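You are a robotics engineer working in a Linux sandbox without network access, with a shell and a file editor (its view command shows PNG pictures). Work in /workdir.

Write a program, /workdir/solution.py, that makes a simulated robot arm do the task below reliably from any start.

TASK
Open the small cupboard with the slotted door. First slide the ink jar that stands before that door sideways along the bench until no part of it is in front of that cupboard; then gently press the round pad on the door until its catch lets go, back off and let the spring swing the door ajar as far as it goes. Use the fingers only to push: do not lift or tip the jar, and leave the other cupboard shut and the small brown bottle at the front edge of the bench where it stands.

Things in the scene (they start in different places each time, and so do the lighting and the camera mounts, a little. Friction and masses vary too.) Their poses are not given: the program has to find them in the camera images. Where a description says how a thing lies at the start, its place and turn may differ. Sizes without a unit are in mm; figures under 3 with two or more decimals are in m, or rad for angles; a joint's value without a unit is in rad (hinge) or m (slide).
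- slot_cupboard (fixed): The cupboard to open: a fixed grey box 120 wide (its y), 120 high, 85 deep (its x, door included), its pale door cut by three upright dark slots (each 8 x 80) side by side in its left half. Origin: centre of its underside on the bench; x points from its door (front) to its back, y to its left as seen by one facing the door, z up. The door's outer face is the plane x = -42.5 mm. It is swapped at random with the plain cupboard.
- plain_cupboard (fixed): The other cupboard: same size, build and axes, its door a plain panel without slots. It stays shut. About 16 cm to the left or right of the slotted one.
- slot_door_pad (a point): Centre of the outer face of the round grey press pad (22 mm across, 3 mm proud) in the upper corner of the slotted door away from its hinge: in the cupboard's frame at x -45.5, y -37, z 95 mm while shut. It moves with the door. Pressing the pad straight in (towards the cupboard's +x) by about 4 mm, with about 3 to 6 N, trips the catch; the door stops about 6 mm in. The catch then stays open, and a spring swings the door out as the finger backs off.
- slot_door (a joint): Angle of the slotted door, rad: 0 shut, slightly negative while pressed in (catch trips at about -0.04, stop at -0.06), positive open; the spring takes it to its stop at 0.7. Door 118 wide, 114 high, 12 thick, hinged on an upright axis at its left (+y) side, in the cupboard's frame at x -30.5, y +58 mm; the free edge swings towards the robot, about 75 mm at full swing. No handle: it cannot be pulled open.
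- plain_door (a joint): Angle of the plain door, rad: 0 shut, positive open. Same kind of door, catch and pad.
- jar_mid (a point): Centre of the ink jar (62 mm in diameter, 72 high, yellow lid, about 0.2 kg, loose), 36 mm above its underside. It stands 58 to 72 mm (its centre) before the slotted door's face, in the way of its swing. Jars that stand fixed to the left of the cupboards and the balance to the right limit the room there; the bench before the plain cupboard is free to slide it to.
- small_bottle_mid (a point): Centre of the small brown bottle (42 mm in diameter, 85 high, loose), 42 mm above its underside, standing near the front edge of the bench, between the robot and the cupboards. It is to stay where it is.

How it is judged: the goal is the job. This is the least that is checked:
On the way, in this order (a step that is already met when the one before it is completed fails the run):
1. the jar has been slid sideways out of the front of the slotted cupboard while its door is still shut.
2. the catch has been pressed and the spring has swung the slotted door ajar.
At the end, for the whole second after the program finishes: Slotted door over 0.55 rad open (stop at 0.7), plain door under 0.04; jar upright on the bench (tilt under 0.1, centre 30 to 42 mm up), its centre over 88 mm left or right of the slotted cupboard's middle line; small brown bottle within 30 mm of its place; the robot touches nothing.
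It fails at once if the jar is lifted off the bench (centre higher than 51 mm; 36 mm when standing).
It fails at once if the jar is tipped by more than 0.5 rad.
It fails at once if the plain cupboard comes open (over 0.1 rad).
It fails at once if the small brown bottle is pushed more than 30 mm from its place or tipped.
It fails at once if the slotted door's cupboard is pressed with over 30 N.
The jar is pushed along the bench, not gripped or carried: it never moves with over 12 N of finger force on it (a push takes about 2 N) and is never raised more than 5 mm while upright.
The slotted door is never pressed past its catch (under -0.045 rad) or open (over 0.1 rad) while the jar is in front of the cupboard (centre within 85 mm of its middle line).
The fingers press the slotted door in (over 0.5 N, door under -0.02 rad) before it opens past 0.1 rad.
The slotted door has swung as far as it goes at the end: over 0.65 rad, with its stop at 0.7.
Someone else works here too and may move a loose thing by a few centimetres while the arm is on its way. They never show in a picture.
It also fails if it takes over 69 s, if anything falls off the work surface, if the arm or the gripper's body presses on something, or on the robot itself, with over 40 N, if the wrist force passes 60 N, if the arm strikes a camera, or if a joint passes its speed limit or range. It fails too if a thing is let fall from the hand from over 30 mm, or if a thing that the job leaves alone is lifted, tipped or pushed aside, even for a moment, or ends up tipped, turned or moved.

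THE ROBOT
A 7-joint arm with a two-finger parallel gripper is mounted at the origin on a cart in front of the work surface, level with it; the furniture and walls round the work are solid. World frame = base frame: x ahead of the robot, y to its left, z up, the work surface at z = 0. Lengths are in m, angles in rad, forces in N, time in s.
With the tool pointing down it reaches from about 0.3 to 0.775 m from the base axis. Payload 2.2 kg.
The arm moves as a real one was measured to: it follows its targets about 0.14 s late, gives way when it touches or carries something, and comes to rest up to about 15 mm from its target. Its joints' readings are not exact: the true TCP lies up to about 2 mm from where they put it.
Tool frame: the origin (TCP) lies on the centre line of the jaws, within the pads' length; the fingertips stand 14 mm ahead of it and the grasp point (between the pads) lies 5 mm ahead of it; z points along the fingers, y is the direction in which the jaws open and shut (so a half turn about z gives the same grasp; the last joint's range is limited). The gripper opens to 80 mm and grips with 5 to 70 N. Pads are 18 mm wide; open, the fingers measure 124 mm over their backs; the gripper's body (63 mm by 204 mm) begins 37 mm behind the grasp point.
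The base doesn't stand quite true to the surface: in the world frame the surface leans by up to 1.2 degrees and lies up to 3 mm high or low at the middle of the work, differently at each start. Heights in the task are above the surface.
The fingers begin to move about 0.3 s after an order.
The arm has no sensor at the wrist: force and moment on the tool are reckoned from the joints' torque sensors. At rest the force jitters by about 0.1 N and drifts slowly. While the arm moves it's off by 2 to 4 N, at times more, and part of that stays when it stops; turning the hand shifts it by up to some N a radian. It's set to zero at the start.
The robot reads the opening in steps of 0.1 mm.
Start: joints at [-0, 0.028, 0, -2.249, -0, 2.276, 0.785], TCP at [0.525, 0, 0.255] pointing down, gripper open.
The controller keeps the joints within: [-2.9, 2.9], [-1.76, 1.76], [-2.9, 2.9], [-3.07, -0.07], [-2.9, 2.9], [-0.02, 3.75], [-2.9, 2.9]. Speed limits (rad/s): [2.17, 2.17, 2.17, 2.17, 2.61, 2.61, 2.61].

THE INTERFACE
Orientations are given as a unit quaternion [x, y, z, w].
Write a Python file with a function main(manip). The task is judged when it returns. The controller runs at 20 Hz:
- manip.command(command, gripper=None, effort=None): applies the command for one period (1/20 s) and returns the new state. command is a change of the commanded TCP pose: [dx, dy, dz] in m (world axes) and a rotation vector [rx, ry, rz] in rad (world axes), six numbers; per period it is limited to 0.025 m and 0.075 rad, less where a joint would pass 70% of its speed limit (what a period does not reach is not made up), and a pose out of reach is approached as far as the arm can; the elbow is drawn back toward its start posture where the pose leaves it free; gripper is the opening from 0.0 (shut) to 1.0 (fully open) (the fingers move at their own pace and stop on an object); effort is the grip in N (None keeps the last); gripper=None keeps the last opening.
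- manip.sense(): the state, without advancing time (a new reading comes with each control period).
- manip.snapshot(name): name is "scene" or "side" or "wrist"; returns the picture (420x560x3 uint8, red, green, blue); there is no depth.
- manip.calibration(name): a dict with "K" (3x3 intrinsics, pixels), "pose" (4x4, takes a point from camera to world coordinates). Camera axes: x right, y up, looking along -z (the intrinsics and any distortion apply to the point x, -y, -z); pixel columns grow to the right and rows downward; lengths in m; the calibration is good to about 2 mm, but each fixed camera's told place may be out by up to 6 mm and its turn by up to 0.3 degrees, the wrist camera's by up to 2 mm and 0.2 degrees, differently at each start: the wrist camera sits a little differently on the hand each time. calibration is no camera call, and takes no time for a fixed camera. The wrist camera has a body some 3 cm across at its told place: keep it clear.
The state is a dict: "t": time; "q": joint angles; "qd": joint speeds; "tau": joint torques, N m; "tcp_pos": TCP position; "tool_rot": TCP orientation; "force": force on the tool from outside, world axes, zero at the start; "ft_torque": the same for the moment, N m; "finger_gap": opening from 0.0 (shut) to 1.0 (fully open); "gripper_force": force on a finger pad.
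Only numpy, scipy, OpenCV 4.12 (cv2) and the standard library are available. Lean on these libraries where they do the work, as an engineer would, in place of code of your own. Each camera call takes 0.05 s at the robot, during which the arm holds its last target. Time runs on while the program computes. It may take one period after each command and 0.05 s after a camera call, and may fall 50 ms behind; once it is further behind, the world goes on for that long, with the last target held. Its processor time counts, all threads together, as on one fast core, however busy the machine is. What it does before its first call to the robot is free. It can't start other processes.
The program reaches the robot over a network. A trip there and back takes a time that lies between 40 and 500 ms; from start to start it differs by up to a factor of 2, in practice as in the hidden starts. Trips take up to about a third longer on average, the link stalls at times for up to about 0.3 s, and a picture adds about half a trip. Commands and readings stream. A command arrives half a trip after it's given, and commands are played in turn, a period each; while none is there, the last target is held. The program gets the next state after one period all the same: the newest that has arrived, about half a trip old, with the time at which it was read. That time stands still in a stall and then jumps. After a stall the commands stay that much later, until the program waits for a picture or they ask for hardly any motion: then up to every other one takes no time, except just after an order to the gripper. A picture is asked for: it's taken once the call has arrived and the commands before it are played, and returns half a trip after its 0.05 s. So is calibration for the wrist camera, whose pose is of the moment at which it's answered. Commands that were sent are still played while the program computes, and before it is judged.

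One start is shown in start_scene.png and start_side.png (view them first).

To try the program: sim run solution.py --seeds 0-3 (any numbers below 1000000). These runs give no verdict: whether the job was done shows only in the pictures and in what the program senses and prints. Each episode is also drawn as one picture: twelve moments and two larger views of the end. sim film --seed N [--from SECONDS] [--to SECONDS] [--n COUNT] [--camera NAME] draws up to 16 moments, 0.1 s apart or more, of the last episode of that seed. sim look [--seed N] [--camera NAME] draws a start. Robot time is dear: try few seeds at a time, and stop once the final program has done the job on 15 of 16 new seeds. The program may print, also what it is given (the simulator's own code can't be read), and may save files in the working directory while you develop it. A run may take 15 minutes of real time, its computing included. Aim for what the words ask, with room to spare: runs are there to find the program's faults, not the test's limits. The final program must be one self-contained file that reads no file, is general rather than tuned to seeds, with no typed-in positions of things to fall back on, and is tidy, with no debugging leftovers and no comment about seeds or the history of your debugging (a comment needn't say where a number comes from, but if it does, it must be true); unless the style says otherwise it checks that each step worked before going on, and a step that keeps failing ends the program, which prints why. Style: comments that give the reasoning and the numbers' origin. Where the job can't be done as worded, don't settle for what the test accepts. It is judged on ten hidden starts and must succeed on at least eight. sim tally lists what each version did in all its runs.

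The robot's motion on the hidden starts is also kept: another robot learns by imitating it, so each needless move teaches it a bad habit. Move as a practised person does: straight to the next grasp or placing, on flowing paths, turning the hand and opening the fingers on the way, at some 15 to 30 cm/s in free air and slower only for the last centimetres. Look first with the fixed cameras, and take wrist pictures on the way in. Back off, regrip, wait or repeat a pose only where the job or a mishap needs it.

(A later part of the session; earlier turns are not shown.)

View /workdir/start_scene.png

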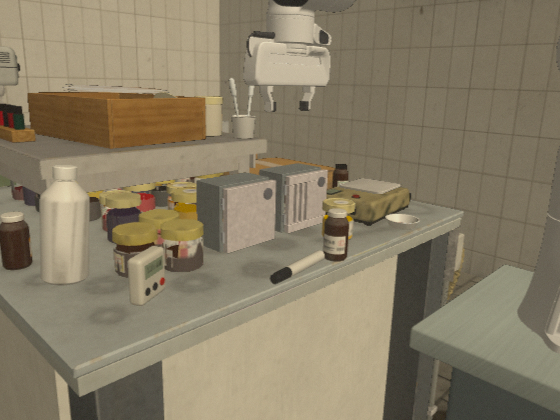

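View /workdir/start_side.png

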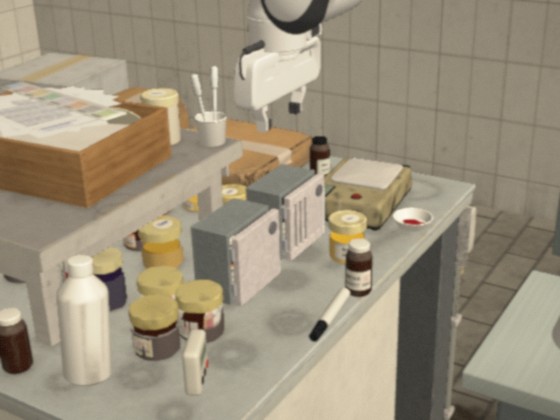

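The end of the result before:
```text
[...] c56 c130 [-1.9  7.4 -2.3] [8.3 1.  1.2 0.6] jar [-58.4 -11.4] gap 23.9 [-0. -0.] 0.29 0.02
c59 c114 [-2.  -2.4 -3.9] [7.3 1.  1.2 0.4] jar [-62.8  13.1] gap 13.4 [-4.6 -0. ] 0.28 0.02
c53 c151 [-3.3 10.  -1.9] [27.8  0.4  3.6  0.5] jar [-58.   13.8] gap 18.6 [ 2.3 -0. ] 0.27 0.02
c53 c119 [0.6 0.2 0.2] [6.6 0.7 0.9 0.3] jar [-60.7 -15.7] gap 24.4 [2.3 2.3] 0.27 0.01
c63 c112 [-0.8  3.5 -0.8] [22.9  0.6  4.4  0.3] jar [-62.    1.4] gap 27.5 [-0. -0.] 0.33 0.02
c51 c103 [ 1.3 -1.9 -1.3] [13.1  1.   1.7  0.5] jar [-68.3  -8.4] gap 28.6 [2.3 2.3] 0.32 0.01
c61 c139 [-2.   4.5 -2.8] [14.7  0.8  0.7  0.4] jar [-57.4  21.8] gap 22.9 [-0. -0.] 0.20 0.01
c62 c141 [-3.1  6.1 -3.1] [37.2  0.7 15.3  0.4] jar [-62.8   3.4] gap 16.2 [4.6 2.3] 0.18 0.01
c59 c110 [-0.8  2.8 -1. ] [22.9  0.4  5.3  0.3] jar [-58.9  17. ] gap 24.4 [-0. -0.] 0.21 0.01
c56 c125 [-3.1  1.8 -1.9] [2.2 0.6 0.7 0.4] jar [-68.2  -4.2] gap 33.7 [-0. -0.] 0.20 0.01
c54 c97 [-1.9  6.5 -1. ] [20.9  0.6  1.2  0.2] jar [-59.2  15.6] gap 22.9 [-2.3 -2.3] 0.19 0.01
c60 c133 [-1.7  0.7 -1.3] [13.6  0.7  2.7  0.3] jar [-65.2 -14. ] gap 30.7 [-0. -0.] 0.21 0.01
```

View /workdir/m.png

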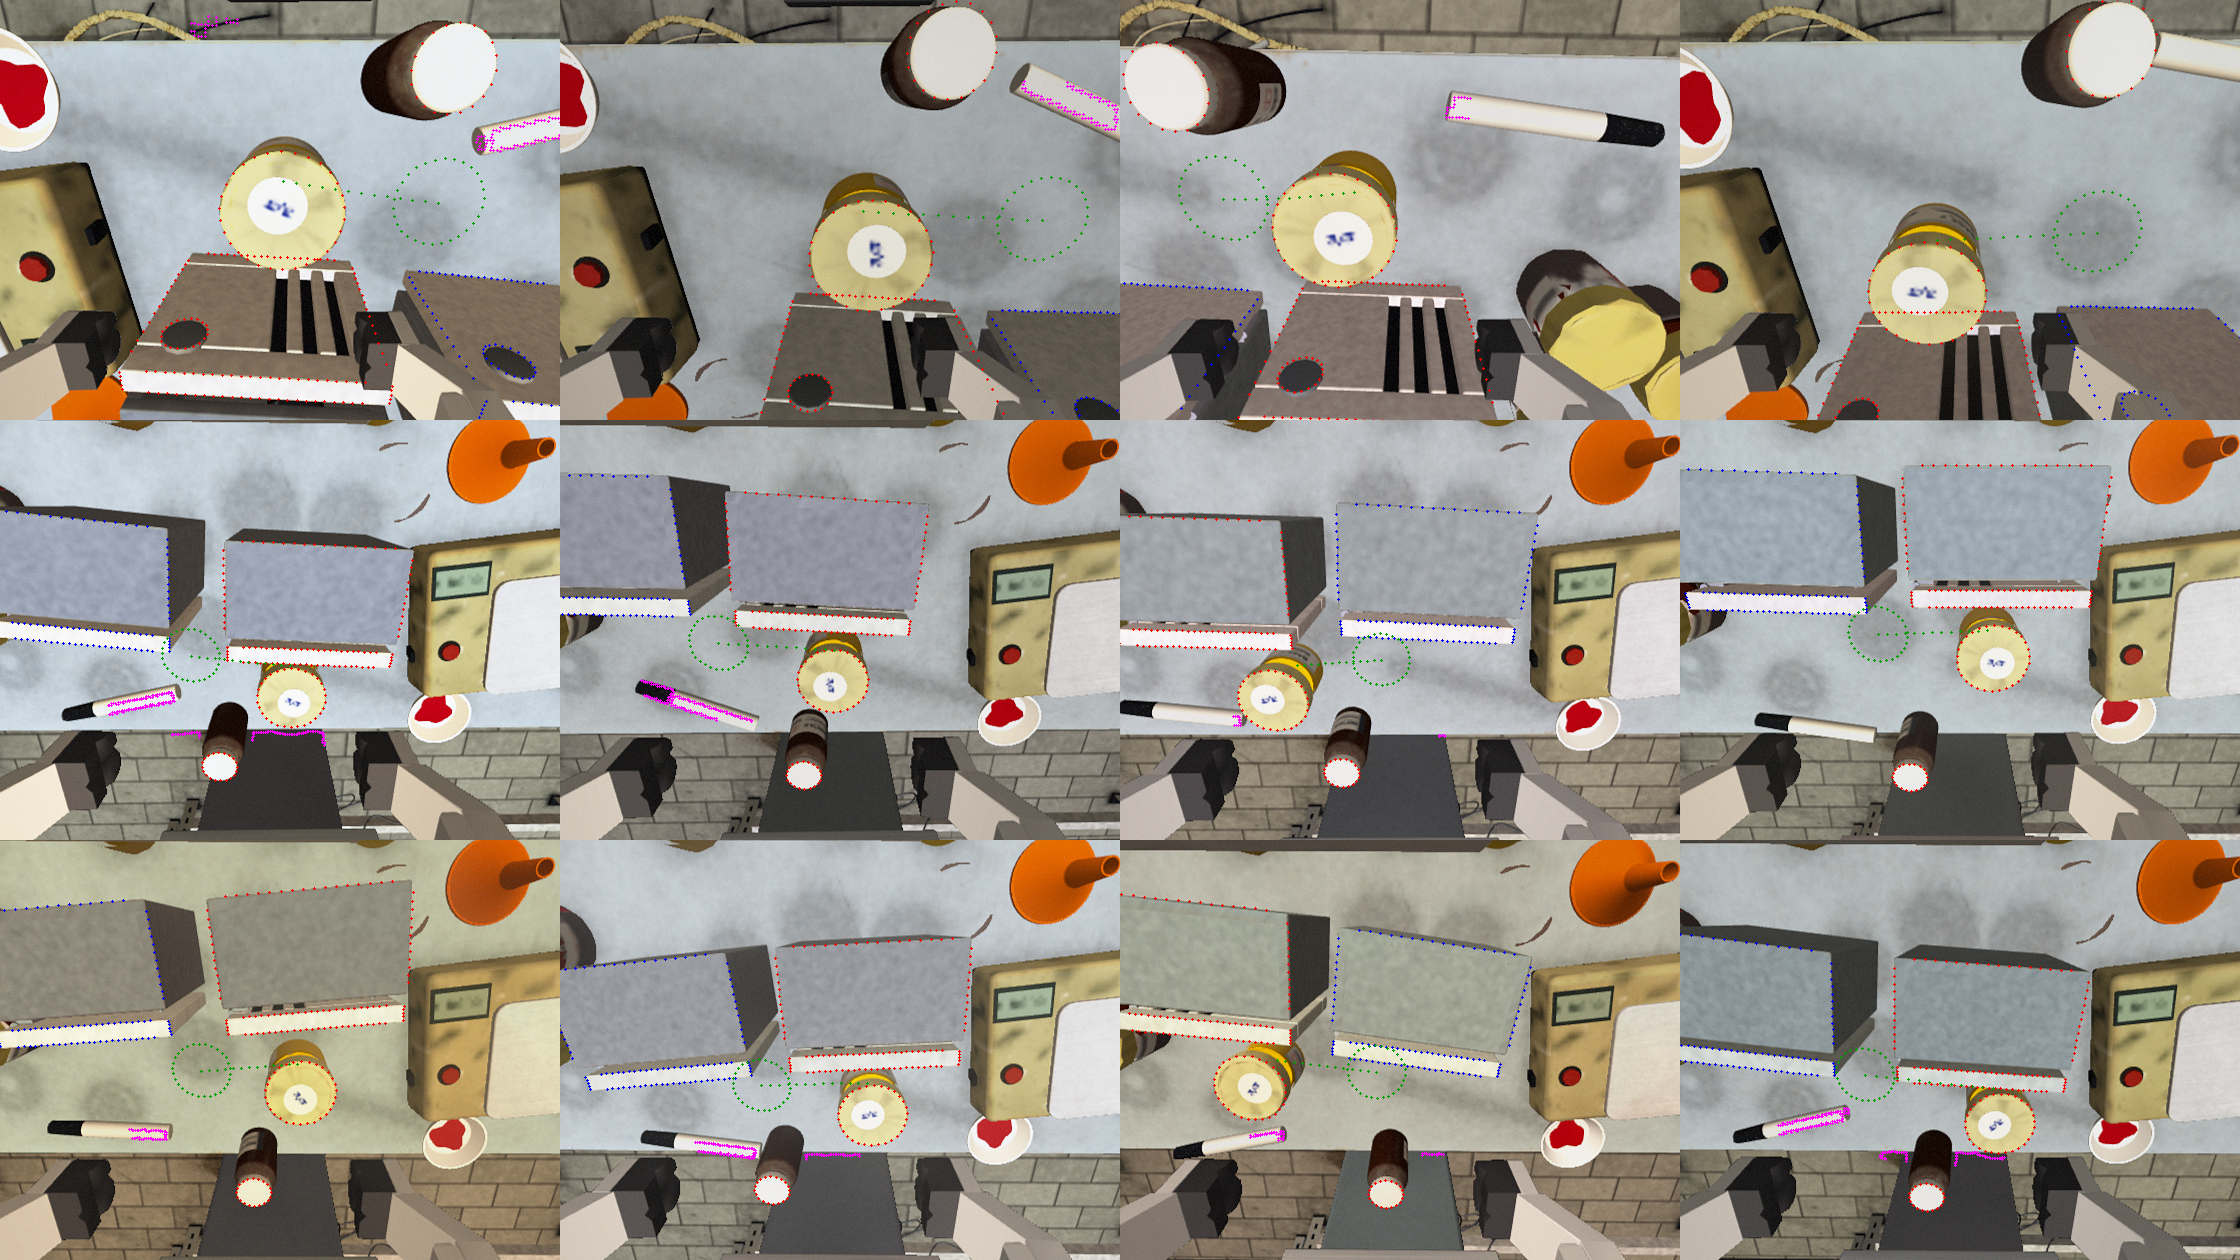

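```bash
cd /workdir; mkdir -p logs; cat > tail.py <<'E'

import pickle as _p
_main=main; _L=dict(steps=[],pics=[],scenes=[],ways=[])
_step=Arm.step
def _s(self,pose,gripper=None):
    _step(self,pose,gripper); _L['steps'].append((pose.copy(),self.trim.copy(),self.error.copy(),self.state)); _L['delay']=self.delay
Arm.step=_s
_look=Arm.look
def _l(self):
    v=_look(self); _L['pics'].append((v.rgb.astype(np.uint8),v.K,v.pose,len(_L['steps']),self.state)); return v
Arm.look=_l
_fc=Scene.find_clutter
def _f(self,view):
    c=_fc(self,view); _L['scenes'].append(dict(fit=self.fit.copy(),middle=self.middle,jar=self.jar,bottle=self.bottle,clutter=c,slotted=self.slotted,plain=self.plain,side=self.side,pic=len(_L['pics'])-1)); return c
Scene.find_clutter=_f
_ps=plan_slide
def plan_slide(s):
    r=_ps(s); _L['ways'].append(r); return r
_V=View.__init__
def _vi(self,image,K,pose):
    _V(self,image,K,pose)
    if len(_L.setdefault('fixed',[]))<2: _L['fixed'].append((image,K,pose))
View.__init__=_vi
def main(m):
    tag='%06d'%int(abs(m.calibration('scene')['pose'][0,3])*1e6)
    print('tag',tag)
    try: _main(m)
    finally: _p.dump(_L,open('/workdir/logs/%s.pkl'%tag,'wb'))
E
cat > go.sh <<'E'
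cat solution.py tail.py > dev.py; sim run dev.py --seeds $1
E
cat > show.py <<'E'
import sys,pickle,numpy as np
np.set_printoptions(precision=1,suppress=True,linewidth=220,sign=' ',floatmode='fixed')
L=pickle.load(open('logs/%s.pkl'%sys.argv[1],'rb'));st=int(sys.argv[2]) if len(sys.argv)>2 else 2
print('delay',L['delay']);pi=[p[3] for p in L['pics']]
for i,(p,tr,e,s) in enumerate(L['steps']):
    if i in pi: print('--pic')
    if i%st==0 and i>=pi[1]-10: print('%.2f'%s['t'],p[:3]*1e3,'m',s['tcp_pos']*1e3,'e',e*1e3,'tr',tr[:3]*1e3,'F',s['force'],'%.2f %.1f'%(s['finger_gap'],s['gripper_force']))
E
bash go.sh 1-2
```

```text
seed 1: ran (15.03 s, 0.41 s of it while the program computed)
  peaks (forces smoothed over 0.04 s; joint_speed as a share of its limit): {'wrist_N': 4.2, 'joint_speed': 0.58}
  printed:
    tag 090415
    jar at [ 0.4676 -0.0344], 11 mm aside; least gap 36 mm
    jar slid to [0.4529 0.0642], 110 mm aside
    door angle 0.6824999999999997
    done: the jar is aside and the slotted door stands open
seed 2: ran (15.53 s, 0.51 s of it while the program computed)
  peaks (forces smoothed over 0.04 s; joint_speed as a share of its limit): {'wrist_N': 5.62, 'joint_speed': 0.51}
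  printed:
    tag 116681
    jar at [0.4386 0.1418], -3 mm aside; least gap 17 mm
    jar slid to [0.4325 0.0286], 111 mm aside
    door angle 0.6924999999999997
    done: the jar is aside and the slotted door stands open
seed 1 drawn, picture: /workdir/pics/film_22_1.png
seed 2 drawn, picture: /workdir/pics/film_22_2.png
2 run
```

```bash
cd /workdir; python3 show.py 090415 2; sim film --seed 2 --from 4 --to 15 --n 16 --camera side
```

View /workdir/pics/film_22_1.png

```text
delay 4
--pic
3.16 [464.2 -32.5 104.7] m [463.5 -31.4 128.2] e [  0.8  -1.0   0.5  -4.4   5.0 -14.1] tr [-0.1  0.1 -1.6] F [-5.3 10.4 -0.2] 1.00 0.0
3.26 [464.2 -32.5 104.7] m [462.3 -31.4 115.9] e [ 1.9 -1.1 -0.1 -5.7  2.7  4.4] tr [ 0.2 -0.2 -1.6] F [-5.9 10.6 -1.0] 1.00 0.0
3.36 [464.2 -32.5 104.7] m [460.9 -31.4 106.1] e [ 3.3 -1.1  0.9 -5.7 -2.1 30.5] tr [ 0.9 -0.5 -1.6] F [-7.9 11.4 -0.6] 1.00 0.0
3.46 [464.2 -32.5 104.7] m [459.8 -31.3 101.3] e [ 4.3 -1.2  3.4 -4.6 -5.9 31.0] tr [ 2.0 -0.8 -1.2] F [-7.6 10.7  0.6] 1.00 0.0
3.57 [464.2 -32.5 104.7] m [459.9 -31.3 100.8] e [ 4.2 -1.2  3.9 -2.9 -6.1 20.2] tr [ 3.3 -1.2 -0.1] F [-6.2 11.7 -0.5] 1.00 0.0
--pic
3.96 [464.9 -32.8 102.8] m [463.9 -31.6 103.2] e [ 0.5 -1.0  0.9 -0.7  1.5  4.4] tr [ 4.0 -1.5  0.8] F [-7.5 12.3 -1.4] 1.00 0.0
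4.06 [466.2 -33.6  98.2] m [464.0 -31.6 103.3] e [ 0.6 -1.1  0.3 -0.5  1.6  2.8] tr [ 4.2 -1.8  0.9] F [-7.8 12.4 -1.8] 1.00 0.0
4.16 [467.4 -34.3  91.4] m [464.3 -31.6 103.4] e [ 0.2 -1.0  0.4 -0.4  2.1  0.5] tr [ 4.3 -2.1  1.1] F [-7.6 12.5 -1.8] 1.00 0.0
4.26 [467.6 -34.4  84.5] m [464.6 -31.6 102.5] e [ 0.3 -1.2  0.3 -0.3  2.5 -1.4] tr [ 4.4 -2.5  1.2] F [-7.6 11.7 -1.0] 1.00 0.0
4.36 [467.6 -34.4  77.5] m [465.1 -31.6  99.0] e [ 0.8 -1.9  0.2 -0.3  3.5 -2.6] tr [ 4.5 -2.9  1.3] F [-8.8 12.3 -1.7] 1.00 0.0
4.46 [467.6 -34.4  70.5] m [465.3 -31.9  92.9] e [ 1.8 -2.3  0.5 -0.6  3.0 -3.1] tr [ 4.8 -3.5  1.4] F [-7.8  9.7 -0.5] 1.00 0.0
4.56 [467.6 -34.4  63.5] m [465.3 -32.6  85.4] e [ 2.4 -1.8 -0.3 -0.8  1.5 -2.6] tr [ 5.4 -4.1  1.5] F [-7.2 11.0 -1.0] 1.00 0.0
4.65 [467.6 -34.4  56.5] m [465.4 -33.6  78.3] e [ 2.2 -0.8 -0.1 -1.0 -0.1 -1.6] tr [ 6.1 -4.6  1.5] F [-8.0  9.7  0.5] 1.00 0.0
4.76 [467.6 -34.4  50.0] m [466.0 -34.7  70.2] e [ 1.6  0.3  0.3 -1.2 -1.7 -0.5] tr [ 6.7 -4.7  1.5] F [-7.5 11.0  1.0] 1.00 0.0
4.86 [467.6 -34.4  46.0] m [466.8 -35.6  63.1] e [ 0.8  1.2 -0.3 -1.3 -2.4  0.5] tr [ 7.2 -4.6  1.5] F [-6.1  9.7  1.2] 1.00 0.0
4.96 [467.6 -34.4  44.9] m [467.6 -36.3  56.5] e [ 0.0  1.9 -0.0 -1.5 -2.7  1.1] tr [ 7.4 -4.2  1.4] F [-6.9  9.2 -0.4] 1.00 0.0
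5.06 [467.5 -33.3  44.9] m [468.3 -36.6  51.2] e [-0.7  2.2 -0.0 -1.9 -3.4  1.4] tr [ 7.3 -3.6  1.4] F [-7.4 10.4  0.1] 1.00 0.0
5.15 [467.3 -30.9  44.9] m [468.9 -36.6  48.3] e [-1.3  2.3 -0.6 -2.3 -3.6  1.4] tr [ 7.1 -2.9  1.4] F [-6.6 11.2  1.4] 1.00 0.0
5.25 [467.1 -27.4  44.9] m [469.5 -35.9  47.1] e [-1.8  1.6 -2.0 -2.3 -3.3 -0.2] tr [ 6.6 -2.3  1.1] F [-6.9 11.7  1.4] 1.00 0.0
5.36 [466.7 -23.3  44.9] m [469.9 -33.6  47.2] e [-2.3 -0.2 -2.2 -1.9 -2.0 -5.4] tr [ 6.0 -2.0  0.5] F [-7.1 10.6  1.2] 1.00 0.0
5.45 [466.2 -17.5  45.0] m [470.3 -30.5  47.2] e [ -3.0  -0.4  -2.3  -1.4  -1.0 -12.3] tr [ 5.3 -2.0 -0.2] F [-8.0  9.2  1.4] 1.00 0.0
5.56 [465.6  -9.9  45.0] m [470.8 -26.0  47.3] e [ -3.9  -0.4  -2.4  -0.5   0.0 -20.1] tr [ 4.3 -2.1 -0.9] F [-7.2 10.1  0.4] 1.00 0.0
5.65 [465.0  -1.9  45.0] m [471.2 -21.2  47.3] e [ -4.6  -0.5  -2.3   0.2   0.7 -21.1] tr [ 3.1 -2.2 -1.6] F [-8.8  9.8 -0.5] 1.00 0.0
5.76 [ 464.3    6.0   45.0] m [471.4 -14.4  47.0] e [ -5.4  -0.2  -2.1   1.1   1.5 -18.0] tr [ 1.6 -2.4 -2.3] F [-7.0  8.6  1.5] 1.00 0.2
5.86 [ 463.7   14.0   45.1] m [470.7  -6.8  46.5] e [ -5.3  -0.7  -1.5   1.8   1.9 -13.5] tr [ 0.0 -2.5 -2.8] F [-7.7  8.3  0.5] 1.00 0.3
5.96 [ 463.0   22.0   45.1] m [ 469.0    1.5   45.6] e [-4.3 -0.3 -0.5  2.2  1.3 -8.7] tr [-1.5 -2.6 -3.2] F [-8.6 10.1  0.4] 1.00 0.3
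6.06 [ 462.4   30.0   45.1] m [ 466.8    9.9   44.5] e [-2.8  0.2  0.6  2.5  0.4 -4.6] tr [-2.7 -2.7 -3.3] F [-6.0  9.9  0.5] 1.00 0.3
6.16 [ 461.7   37.9   45.1] m [ 464.6   18.0   43.4] e [-1.3  0.0  1.6  2.6 -0.6 -1.4] tr [-3.4 -2.7 -3.0] F [-8.4 10.1 -0.4] 1.00 0.3
6.26 [ 461.0   45.9   45.2] m [ 462.8   25.8   42.7] e [-0.2  0.2  2.4  2.5 -1.3  0.8] tr [-3.7 -2.7 -2.5] F [-8.6 10.8  0.3] 1.00 0.3
6.36 [ 460.4   53.9   45.2] m [ 461.5   33.5   42.3] e [ 0.6 -0.4  2.9  2.5 -1.9  1.9] tr [-3.7 -2.6 -1.7] F [-8.5 10.0  0.0] 1.00 0.3
6.46 [ 459.7   61.9   45.2] m [ 460.6   41.2   42.1] e [ 0.9 -0.1  3.0  2.6 -2.1  2.3] tr [-3.5 -2.7 -0.8] F [-7.0 10.1 -0.0] 1.00 0.3
6.56 [ 459.1   69.8   45.3] m [ 459.8   48.9   42.1] e [ 1.0  0.2  3.1  2.6 -2.0  2.0] tr [-3.2 -2.7  0.1] F [-5.5 11.4 -0.2] 1.00 0.3
6.66 [ 458.6   75.8   45.3] m [ 458.9   56.5   42.1] e [ 1.3 -0.3  3.1  2.7 -2.0  1.5] tr [-2.9 -2.6  1.0] F [-6.5 10.8  1.1] 1.00 0.3
6.76 [ 458.4   78.5   45.3] m [ 458.0   64.1   42.1] e [ 1.6  0.2  3.1  2.7 -1.8  0.5] tr [-2.5 -2.7  1.9] F [-7.2  8.9  0.8] 1.00 0.2
6.86 [ 458.4   78.0   45.4] m [ 457.0   70.4   42.1] e [ 2.0  0.1  3.1  2.7 -1.7 -0.9] tr [-2.0 -2.6  2.8] F [-6.1 11.4  0.2] 1.00 0.2
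6.95 [ 458.7   74.9   46.7] m [ 456.5   74.0   42.2] e [ 2.2  0.2  3.1  2.7 -1.5 -2.4] tr [-1.4 -2.5  3.8] F [-6.1 11.3  0.7] 1.00 0.2
7.06 [ 459.0   71.3   53.2] m [ 456.4   74.8   42.2] e [ 2.1  1.9  3.6  2.7 -1.5 -3.1] tr [-0.7 -2.3  4.7] F [-5.2 10.6  0.3] 1.00 0.0
7.16 [ 459.1   69.7   65.5] m [ 457.0   73.8   42.8] e [ 1.7  1.8  3.5  3.3 -0.1 -1.2] tr [-0.1 -1.8  5.8] F [-6.8 10.7 -0.5] 1.00 0.0
7.26 [ 459.1   69.7   80.9] m [ 459.4   72.3   46.6] e [-0.7  1.9  1.1  3.4  7.3  2.0] tr [ 0.3 -1.2  6.7] F [-7.5 10.2 -1.0] 1.00 0.0
7.36 [ 459.1   69.7   95.0] m [ 462.0   71.1   55.1] e [-3.0 -0.3  0.3  3.8 11.0  4.9] tr [-0.1 -0.8  7.0] F [-7.9  9.3 -0.4] 1.00 0.0
7.46 [ 459.1   69.7  103.2] m [ 464.5   70.6   68.9] e [-5.4 -0.9 -0.4  5.4 11.1  6.1] tr [-1.2 -1.0  7.0] F [-8.7 10.7 -1.6] 1.00 0.0
7.56 [ 459.1   69.7  105.3] m [ 466.8   70.5   85.5] e [-7.7 -0.8  0.0  7.2 11.2  6.5] tr [-3.0 -1.2  7.1] F [-6.9 10.1  0.4] 1.00 0.0
7.66 [ 459.1   69.7  105.3] m [ 467.7   70.3   99.7] e [-8.6 -0.6  0.2  8.6 12.3  6.7] tr [-5.3 -1.5  7.2] F [-5.8  9.5  0.1] 1.00 0.0
7.76 [ 459.1   69.7  105.3] m [ 466.1   69.9  107.6] e [-7.0 -0.2 -2.3  9.0 12.6  7.7] tr [-7.5 -1.6  7.2] F [-5.5 10.5  2.4] 1.00 0.0
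7.86 [ 459.1   69.7  105.3] m [ 462.8   69.4  109.2] e [-3.7  0.4 -3.9  7.9  9.6  7.6] tr [-9.4 -1.6  6.3] F [-6.5 10.1  0.9] 1.00 0.0
7.96 [ 459.1   69.7  105.3] m [ 459.2   68.8  107.5] e [-0.1  0.9 -2.2  6.3  3.3  6.2] tr [-10.2  -1.5   5.2] F [-5.7  9.0  0.6] 1.00 0.0
8.06 [ 459.1   69.7  105.3] m [ 456.3   68.5  105.7] e [ 2.8  1.2 -0.4  4.6 -2.7  4.2] tr [-10.0  -1.2   4.7] F [-6.7 10.2  0.9] 1.00 0.0
8.16 [ 459.1   69.7  105.3] m [ 454.7   68.3  104.7] e [ 4.4  1.5  0.6  2.9 -6.0  2.2] tr [-9.0 -0.8  4.7] F [-6.0 10.8  1.3] 1.00 0.0
--pic
8.53 [ 459.5   68.2  105.3] m [ 454.4   68.2  104.5] e [ 4.7  1.5  0.7  0.2 -7.1 -1.2] tr [-7.6 -0.3  4.9] F [-6.6 10.6  1.5] 1.00 0.0
8.62 [ 461.3   60.7  105.3] m [ 454.3   68.2  104.5] e [ 4.8  1.2  0.8  0.2 -7.7 -1.3] tr [-6.2  0.1  5.1] F [-6.6 10.6  1.4] 1.00 0.0
8.73 [ 464.5   47.3  105.3] m [ 454.6   67.4  104.5] e [ 4.8  1.1  0.7 -0.6 -9.0 -2.4] tr [-4.7  0.4  5.3] F [-6.9 11.2  0.7] 1.00 0.0
8.83 [ 468.2   32.3  105.3] m [ 457.5   63.3  105.5] e [ 2.9  1.0 -0.2 -3.0 -5.5 -4.0] tr [-3.4  0.8  5.5] F [-8.5 11.2  0.7] 1.00 0.0
8.93 [ 471.8   17.3  105.3] m [ 462.6   54.5  107.1] e [ 0.1  0.2 -1.8 -5.4 -1.0 -4.6] tr [-2.7  1.0  5.3] F [-7.2 11.4 -0.2] 0.96 0.0
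9.03 [ 475.4    2.4  105.3] m [ 468.5   38.4  108.6] e [-1.8 -0.1 -3.4 -5.9 -0.2 -3.1] tr [-2.9  0.9  4.6] F [-7.1 10.9 -0.7] 0.83 0.0
9.13 [479.0 -12.6 105.3] m [ 472.7   21.4  109.7] e [-1.6 -1.1 -4.4 -5.4 -4.3 -0.8] tr [-3.4  0.8  3.5] F [-7.3  9.4  0.8] 0.71 0.0
9.23 [482.7 -27.6 105.3] m [ 475.6    5.0  110.6] e [-0.9  0.4 -5.3 -4.5 -3.0  1.3] tr [-3.9  0.6  2.1] F [-7.0 11.1 -1.0] 0.59 0.0
9.33 [486.3 -42.5 105.3] m [478.0 -10.2 111.2] e [ 0.4  0.6 -5.9 -4.2 -1.4  2.4] tr [-4.1  0.7  0.5] F [-8.0 11.3 -0.3] 0.46 0.0
9.43 [489.9 -57.5 105.4] m [480.4 -24.7 111.0] e [ 1.6  0.1 -5.7 -4.2  0.3  2.4] tr [-3.9  0.9 -1.3] F [-7.7  9.5 -0.9] 0.34 0.0
9.53 [493.9 -70.7 105.3] m [483.2 -39.1 110.0] e [ 2.1  1.1 -4.7 -2.9  4.0  1.8] tr [-3.3  0.9 -2.9] F [-8.9 11.7 -0.6] 0.22 0.0
9.63 [499.3 -77.6 104.8] m [486.1 -54.1 108.4] e [ 2.8  1.1 -3.0 -1.4  3.6  1.5] tr [-2.7  1.2 -4.2] F [-9.2 10.1 -0.3] 0.09 0.0
9.72 [505.9 -78.5 104.0] m [487.4 -66.6 106.0] e [ 4.3  1.8 -0.7  0.1  0.9  2.4] tr [-1.7  1.5 -4.9] F [-8.6 10.6 -0.3] 0.01 0.0
9.83 [512.3 -78.0 103.1] m [489.5 -76.2 103.2] e [ 5.9  3.0  2.0  0.8 -3.2  4.7] tr [-0.2  2.0 -4.9] F [-10.0   9.1  -1.6] 0.01 0.0
9.93 [516.1 -77.7 102.6] m [494.8 -78.4 101.7] e [ 2.8  2.4  3.2  0.2 -4.4  5.1] tr [ 1.4  3.0 -4.2] F [-10.1   9.9  -2.3] 0.01 0.0
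10.03 [517.2 -77.6 102.5] m [502.7 -77.7 101.6] e [ 0.4 -1.1  2.7 -1.4 -3.1  1.5] tr [ 1.9  3.4 -3.2] F [-8.1 10.1 -1.4] 0.01 0.0
10.13 [517.5 -77.5 102.5] m [509.6 -76.5 101.5] e [ 0.3 -1.7  1.9 -0.6  2.8 -2.1] tr [ 2.0  3.0 -2.5] F [-7.1  9.9 -0.6] 0.01 0.0
10.23 [518.4 -77.5 102.5] m [513.5 -75.9 101.2] e [ 1.1 -1.9  1.6 -0.1  5.8 -3.9] tr [ 2.2  2.5 -1.9] F [-7.1  9.9 -2.1] 0.01 0.0
10.33 [519.6 -77.4 102.5] m [515.1 -76.0 101.1] e [ 1.9 -1.6  1.4  0.4  7.1 -4.2] tr [ 2.6  2.0 -1.5] F [-7.7 10.0 -1.9] 0.01 0.0
10.43 [520.8 -77.3 102.5] m [516.1 -76.2 101.6] e [ 1.2 -1.4  0.9  0.7  8.8 -4.2] tr [ 3.1  1.5 -1.1] F [-7.7 10.2 -1.2] 0.01 0.0
10.53 [521.9 -77.2 102.5] m [517.2 -76.3 102.3] e [ 0.7 -1.2  0.2  0.7  9.1 -4.1] tr [ 3.4  1.1 -0.9] F [-7.7 11.3 -1.2] 0.01 0.0
10.63 [523.1 -77.1 102.5] m [518.5 -76.4 103.0] e [ 0.4 -1.0 -0.6  0.3  7.6 -4.3] tr [ 3.6  0.7 -0.9] F [-7.4 10.8 -1.8] 0.01 0.0
10.72 [524.3 -77.0 102.5] m [519.9 -76.5 103.6] e [ 0.2 -0.8 -1.1 -0.2  5.6 -4.3] tr [ 3.7  0.5 -1.1] F [-7.1 10.1 -1.8] 0.01 0.0
10.83 [525.5 -76.9 102.5] m [521.5 -76.7 104.0] e [ 0.0 -0.5 -1.5 -0.6  3.1 -4.4] tr [ 3.7  0.2 -1.4] F [-6.7 10.6 -1.4] 0.01 0.0
10.93 [526.7 -76.8 102.5] m [522.8 -76.8 103.9] e [ 0.1 -0.3 -1.4 -0.9  1.3 -4.5] tr [ 3.7  0.1 -1.9] F [-6.9 10.4 -1.9] 0.01 0.0
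11.03 [527.9 -76.7 102.5] m [524.1 -76.9 103.6] e [-0.0 -0.1 -1.1 -1.1 -0.1 -4.5] tr [ 3.7  0.0 -2.3] F [-6.7 11.2 -1.9] 0.01 0.0
11.13 [529.1 -76.6 102.5] m [525.3 -77.1 103.0] e [-0.0  0.2 -0.5 -1.1 -1.0 -4.6] tr [ 3.7 -0.0 -2.6] F [-7.1 10.9 -2.8] 0.01 0.0
11.22 [530.3 -76.5 102.5] m [526.3 -77.2 102.5] e [-0.1  0.4 -0.0 -1.1 -1.6 -4.6] tr [ 3.7  0.1 -2.7] F [-8.7  9.9 -0.9] 0.01 0.6
11.33 [531.4 -76.4 102.5] m [526.9 -77.3 102.4] e [ 0.4  0.5  0.1 -1.1 -2.5 -4.6] tr [ 3.7  0.2 -2.7] F [-10.0   9.9   0.2] 0.01 1.2
11.43 [532.0 -76.4 102.5] m [527.0 -77.3 102.4] e [ 1.5  0.6  0.1 -1.3 -3.5 -4.3] tr [ 3.9  0.4 -2.7] F [-9.9  9.8 -0.4] 0.01 1.2
11.53 [532.1 -76.4 102.5] m [527.2 -77.3 102.5] e [ 2.5  0.7  0.0 -1.7 -4.3 -3.0] tr [ 4.5  0.6 -2.6] F [-9.5  9.5 -0.5] 0.01 1.2
11.62 [532.1 -76.4 102.5] m [527.5 -77.2 102.5] e [ 3.4  0.8  0.0 -2.1 -4.2 -1.3] tr [ 5.3  0.8 -2.6] F [-9.7  9.4 -0.9] 0.01 1.2
11.73 [532.1 -76.4 102.5] m [528.0 -77.2 102.5] e [ 3.7  0.8  0.0 -2.6 -3.7  0.8] tr [ 6.4  1.0 -2.6] F [-9.8  9.1 -1.4] 0.01 1.3
11.83 [532.1 -76.4 102.5] m [528.7 -77.2 102.5] e [ 3.4  0.9  0.1 -3.0 -3.0  2.4] tr [ 7.5  1.3 -2.6] F [-10.6   8.3  -0.9] 0.01 1.3
11.93 [532.1 -76.4 102.5] m [529.6 -77.2 102.4] e [ 2.5  0.9  0.1 -3.1 -2.1  3.6] tr [ 8.4  1.5 -2.6] F [-10.2   8.2  -1.1] 0.01 1.3
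12.03 [532.1 -76.4 102.5] m [530.5 -77.2 102.4] e [ 1.6  0.9  0.1 -2.8 -1.3  4.3] tr [ 9.1  1.8 -2.6] F [-10.1   7.7  -0.9] 0.01 1.3
12.13 [532.1 -76.4 102.5] m [531.5 -77.2 102.4] e [ 0.6  0.9  0.1 -2.5 -0.4  4.6] tr [ 9.5  2.1 -2.5] F [-10.3   7.8  -0.5] 0.01 1.4
12.23 [531.4 -76.4 102.5] m [532.3 -77.2 102.4] e [-0.2  0.8  0.2 -2.0  0.2  4.5] tr [ 9.6  2.3 -2.5] F [-11.1   8.4  -0.2] 0.01 1.6
12.33 [527.9 -76.7 102.5] m [532.5 -77.2 102.3] e [-0.4  0.9  0.2 -1.7  0.3  4.4] tr [ 9.6  2.6 -2.5] F [-11.5   8.0   0.8] 0.01 1.9
12.43 [521.6 -77.2 102.5] m [532.5 -77.3 102.3] e [-0.4  0.9  0.2 -1.3  0.3  4.1] tr [ 9.4  2.8 -2.4] F [-11.7   8.1   0.9] 0.01 1.8
12.53 [514.5 -77.8 105.3] m [532.5 -77.3 102.3] e [-0.3  0.9  0.3 -0.8  0.0  3.2] tr [ 9.3  3.1 -2.3] F [-10.6   8.8   1.4] 0.01 1.3
12.62 [507.2 -78.5 113.6] m [531.6 -77.2 101.6] e [-1.6  0.6  0.9 -0.6 -1.8  1.8] tr [ 9.1  3.4 -2.2] F [-9.1 10.1  0.6] 0.01 0.6
12.73 [499.7 -79.2 126.4] m [528.7 -77.0  99.9] e [-3.6  0.1  2.6 -0.7 -7.1 -0.2] tr [ 8.5  3.5 -1.8] F [-9.5 10.7  0.6] 0.01 0.5
12.82 [492.3 -79.9 139.6] m [525.1 -77.2 100.5] e [-7.0 -0.3  2.7 -0.2 -9.8 -2.1] tr [ 7.2  3.5 -1.0] F [-8.9 10.7 -2.8] 0.01 0.4
12.93 [487.2 -80.4 148.7] m [519.6 -78.0 106.8] e [-8.7 -0.2  1.9  2.2 -6.5 -3.9] tr [ 5.0  3.4 -0.2] F [-8.2 11.4 -3.5] 0.01 0.4
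13.03 [485.1 -80.6 152.3] m [513.5 -79.2 118.3] e [-10.0   0.4   1.4   4.0  -1.6  -4.3] tr [ 2.7  3.4  0.3] F [-9.1  9.9 -2.3] 0.01 0.5
13.12 [485.1 -80.6 152.3] m [507.5 -80.1 130.9] e [-11.6   0.5   2.2   4.3   3.9  -3.5] tr [ 0.5  3.6  0.7] F [-8.3  9.5 -1.8] 0.01 0.0
13.23 [485.1 -80.6 152.3] m [501.1 -80.0 143.3] e [-11.7  -0.2   1.5   3.3  11.0  -1.9] tr [-1.8  3.7  1.2] F [-8.7 11.1 -0.6] 0.01 0.0
13.32 [485.1 -80.6 152.3] m [496.2 -79.2 148.7] e [-10.4  -1.3   2.5   2.1  13.4  -1.7] tr [-4.0  3.5  1.8] F [-7.3 11.4 -1.0] 0.01 0.0
13.43 [485.1 -80.6 152.3] m [491.5 -78.3 149.9] e [-6.3 -2.2  2.4  1.1 11.4 -1.7] tr [-6.3  3.0  2.5] F [-7.5 10.9 -0.3] 0.01 0.0
13.53 [485.1 -80.6 152.3] m [488.5 -77.9 148.8] e [-3.3 -2.7  3.5  0.2  6.9 -1.6] tr [-7.9  2.3  3.3] F [-7.2 10.9 -0.8] 0.01 0.0
picture: /workdir/pics/part_0_2.png
```

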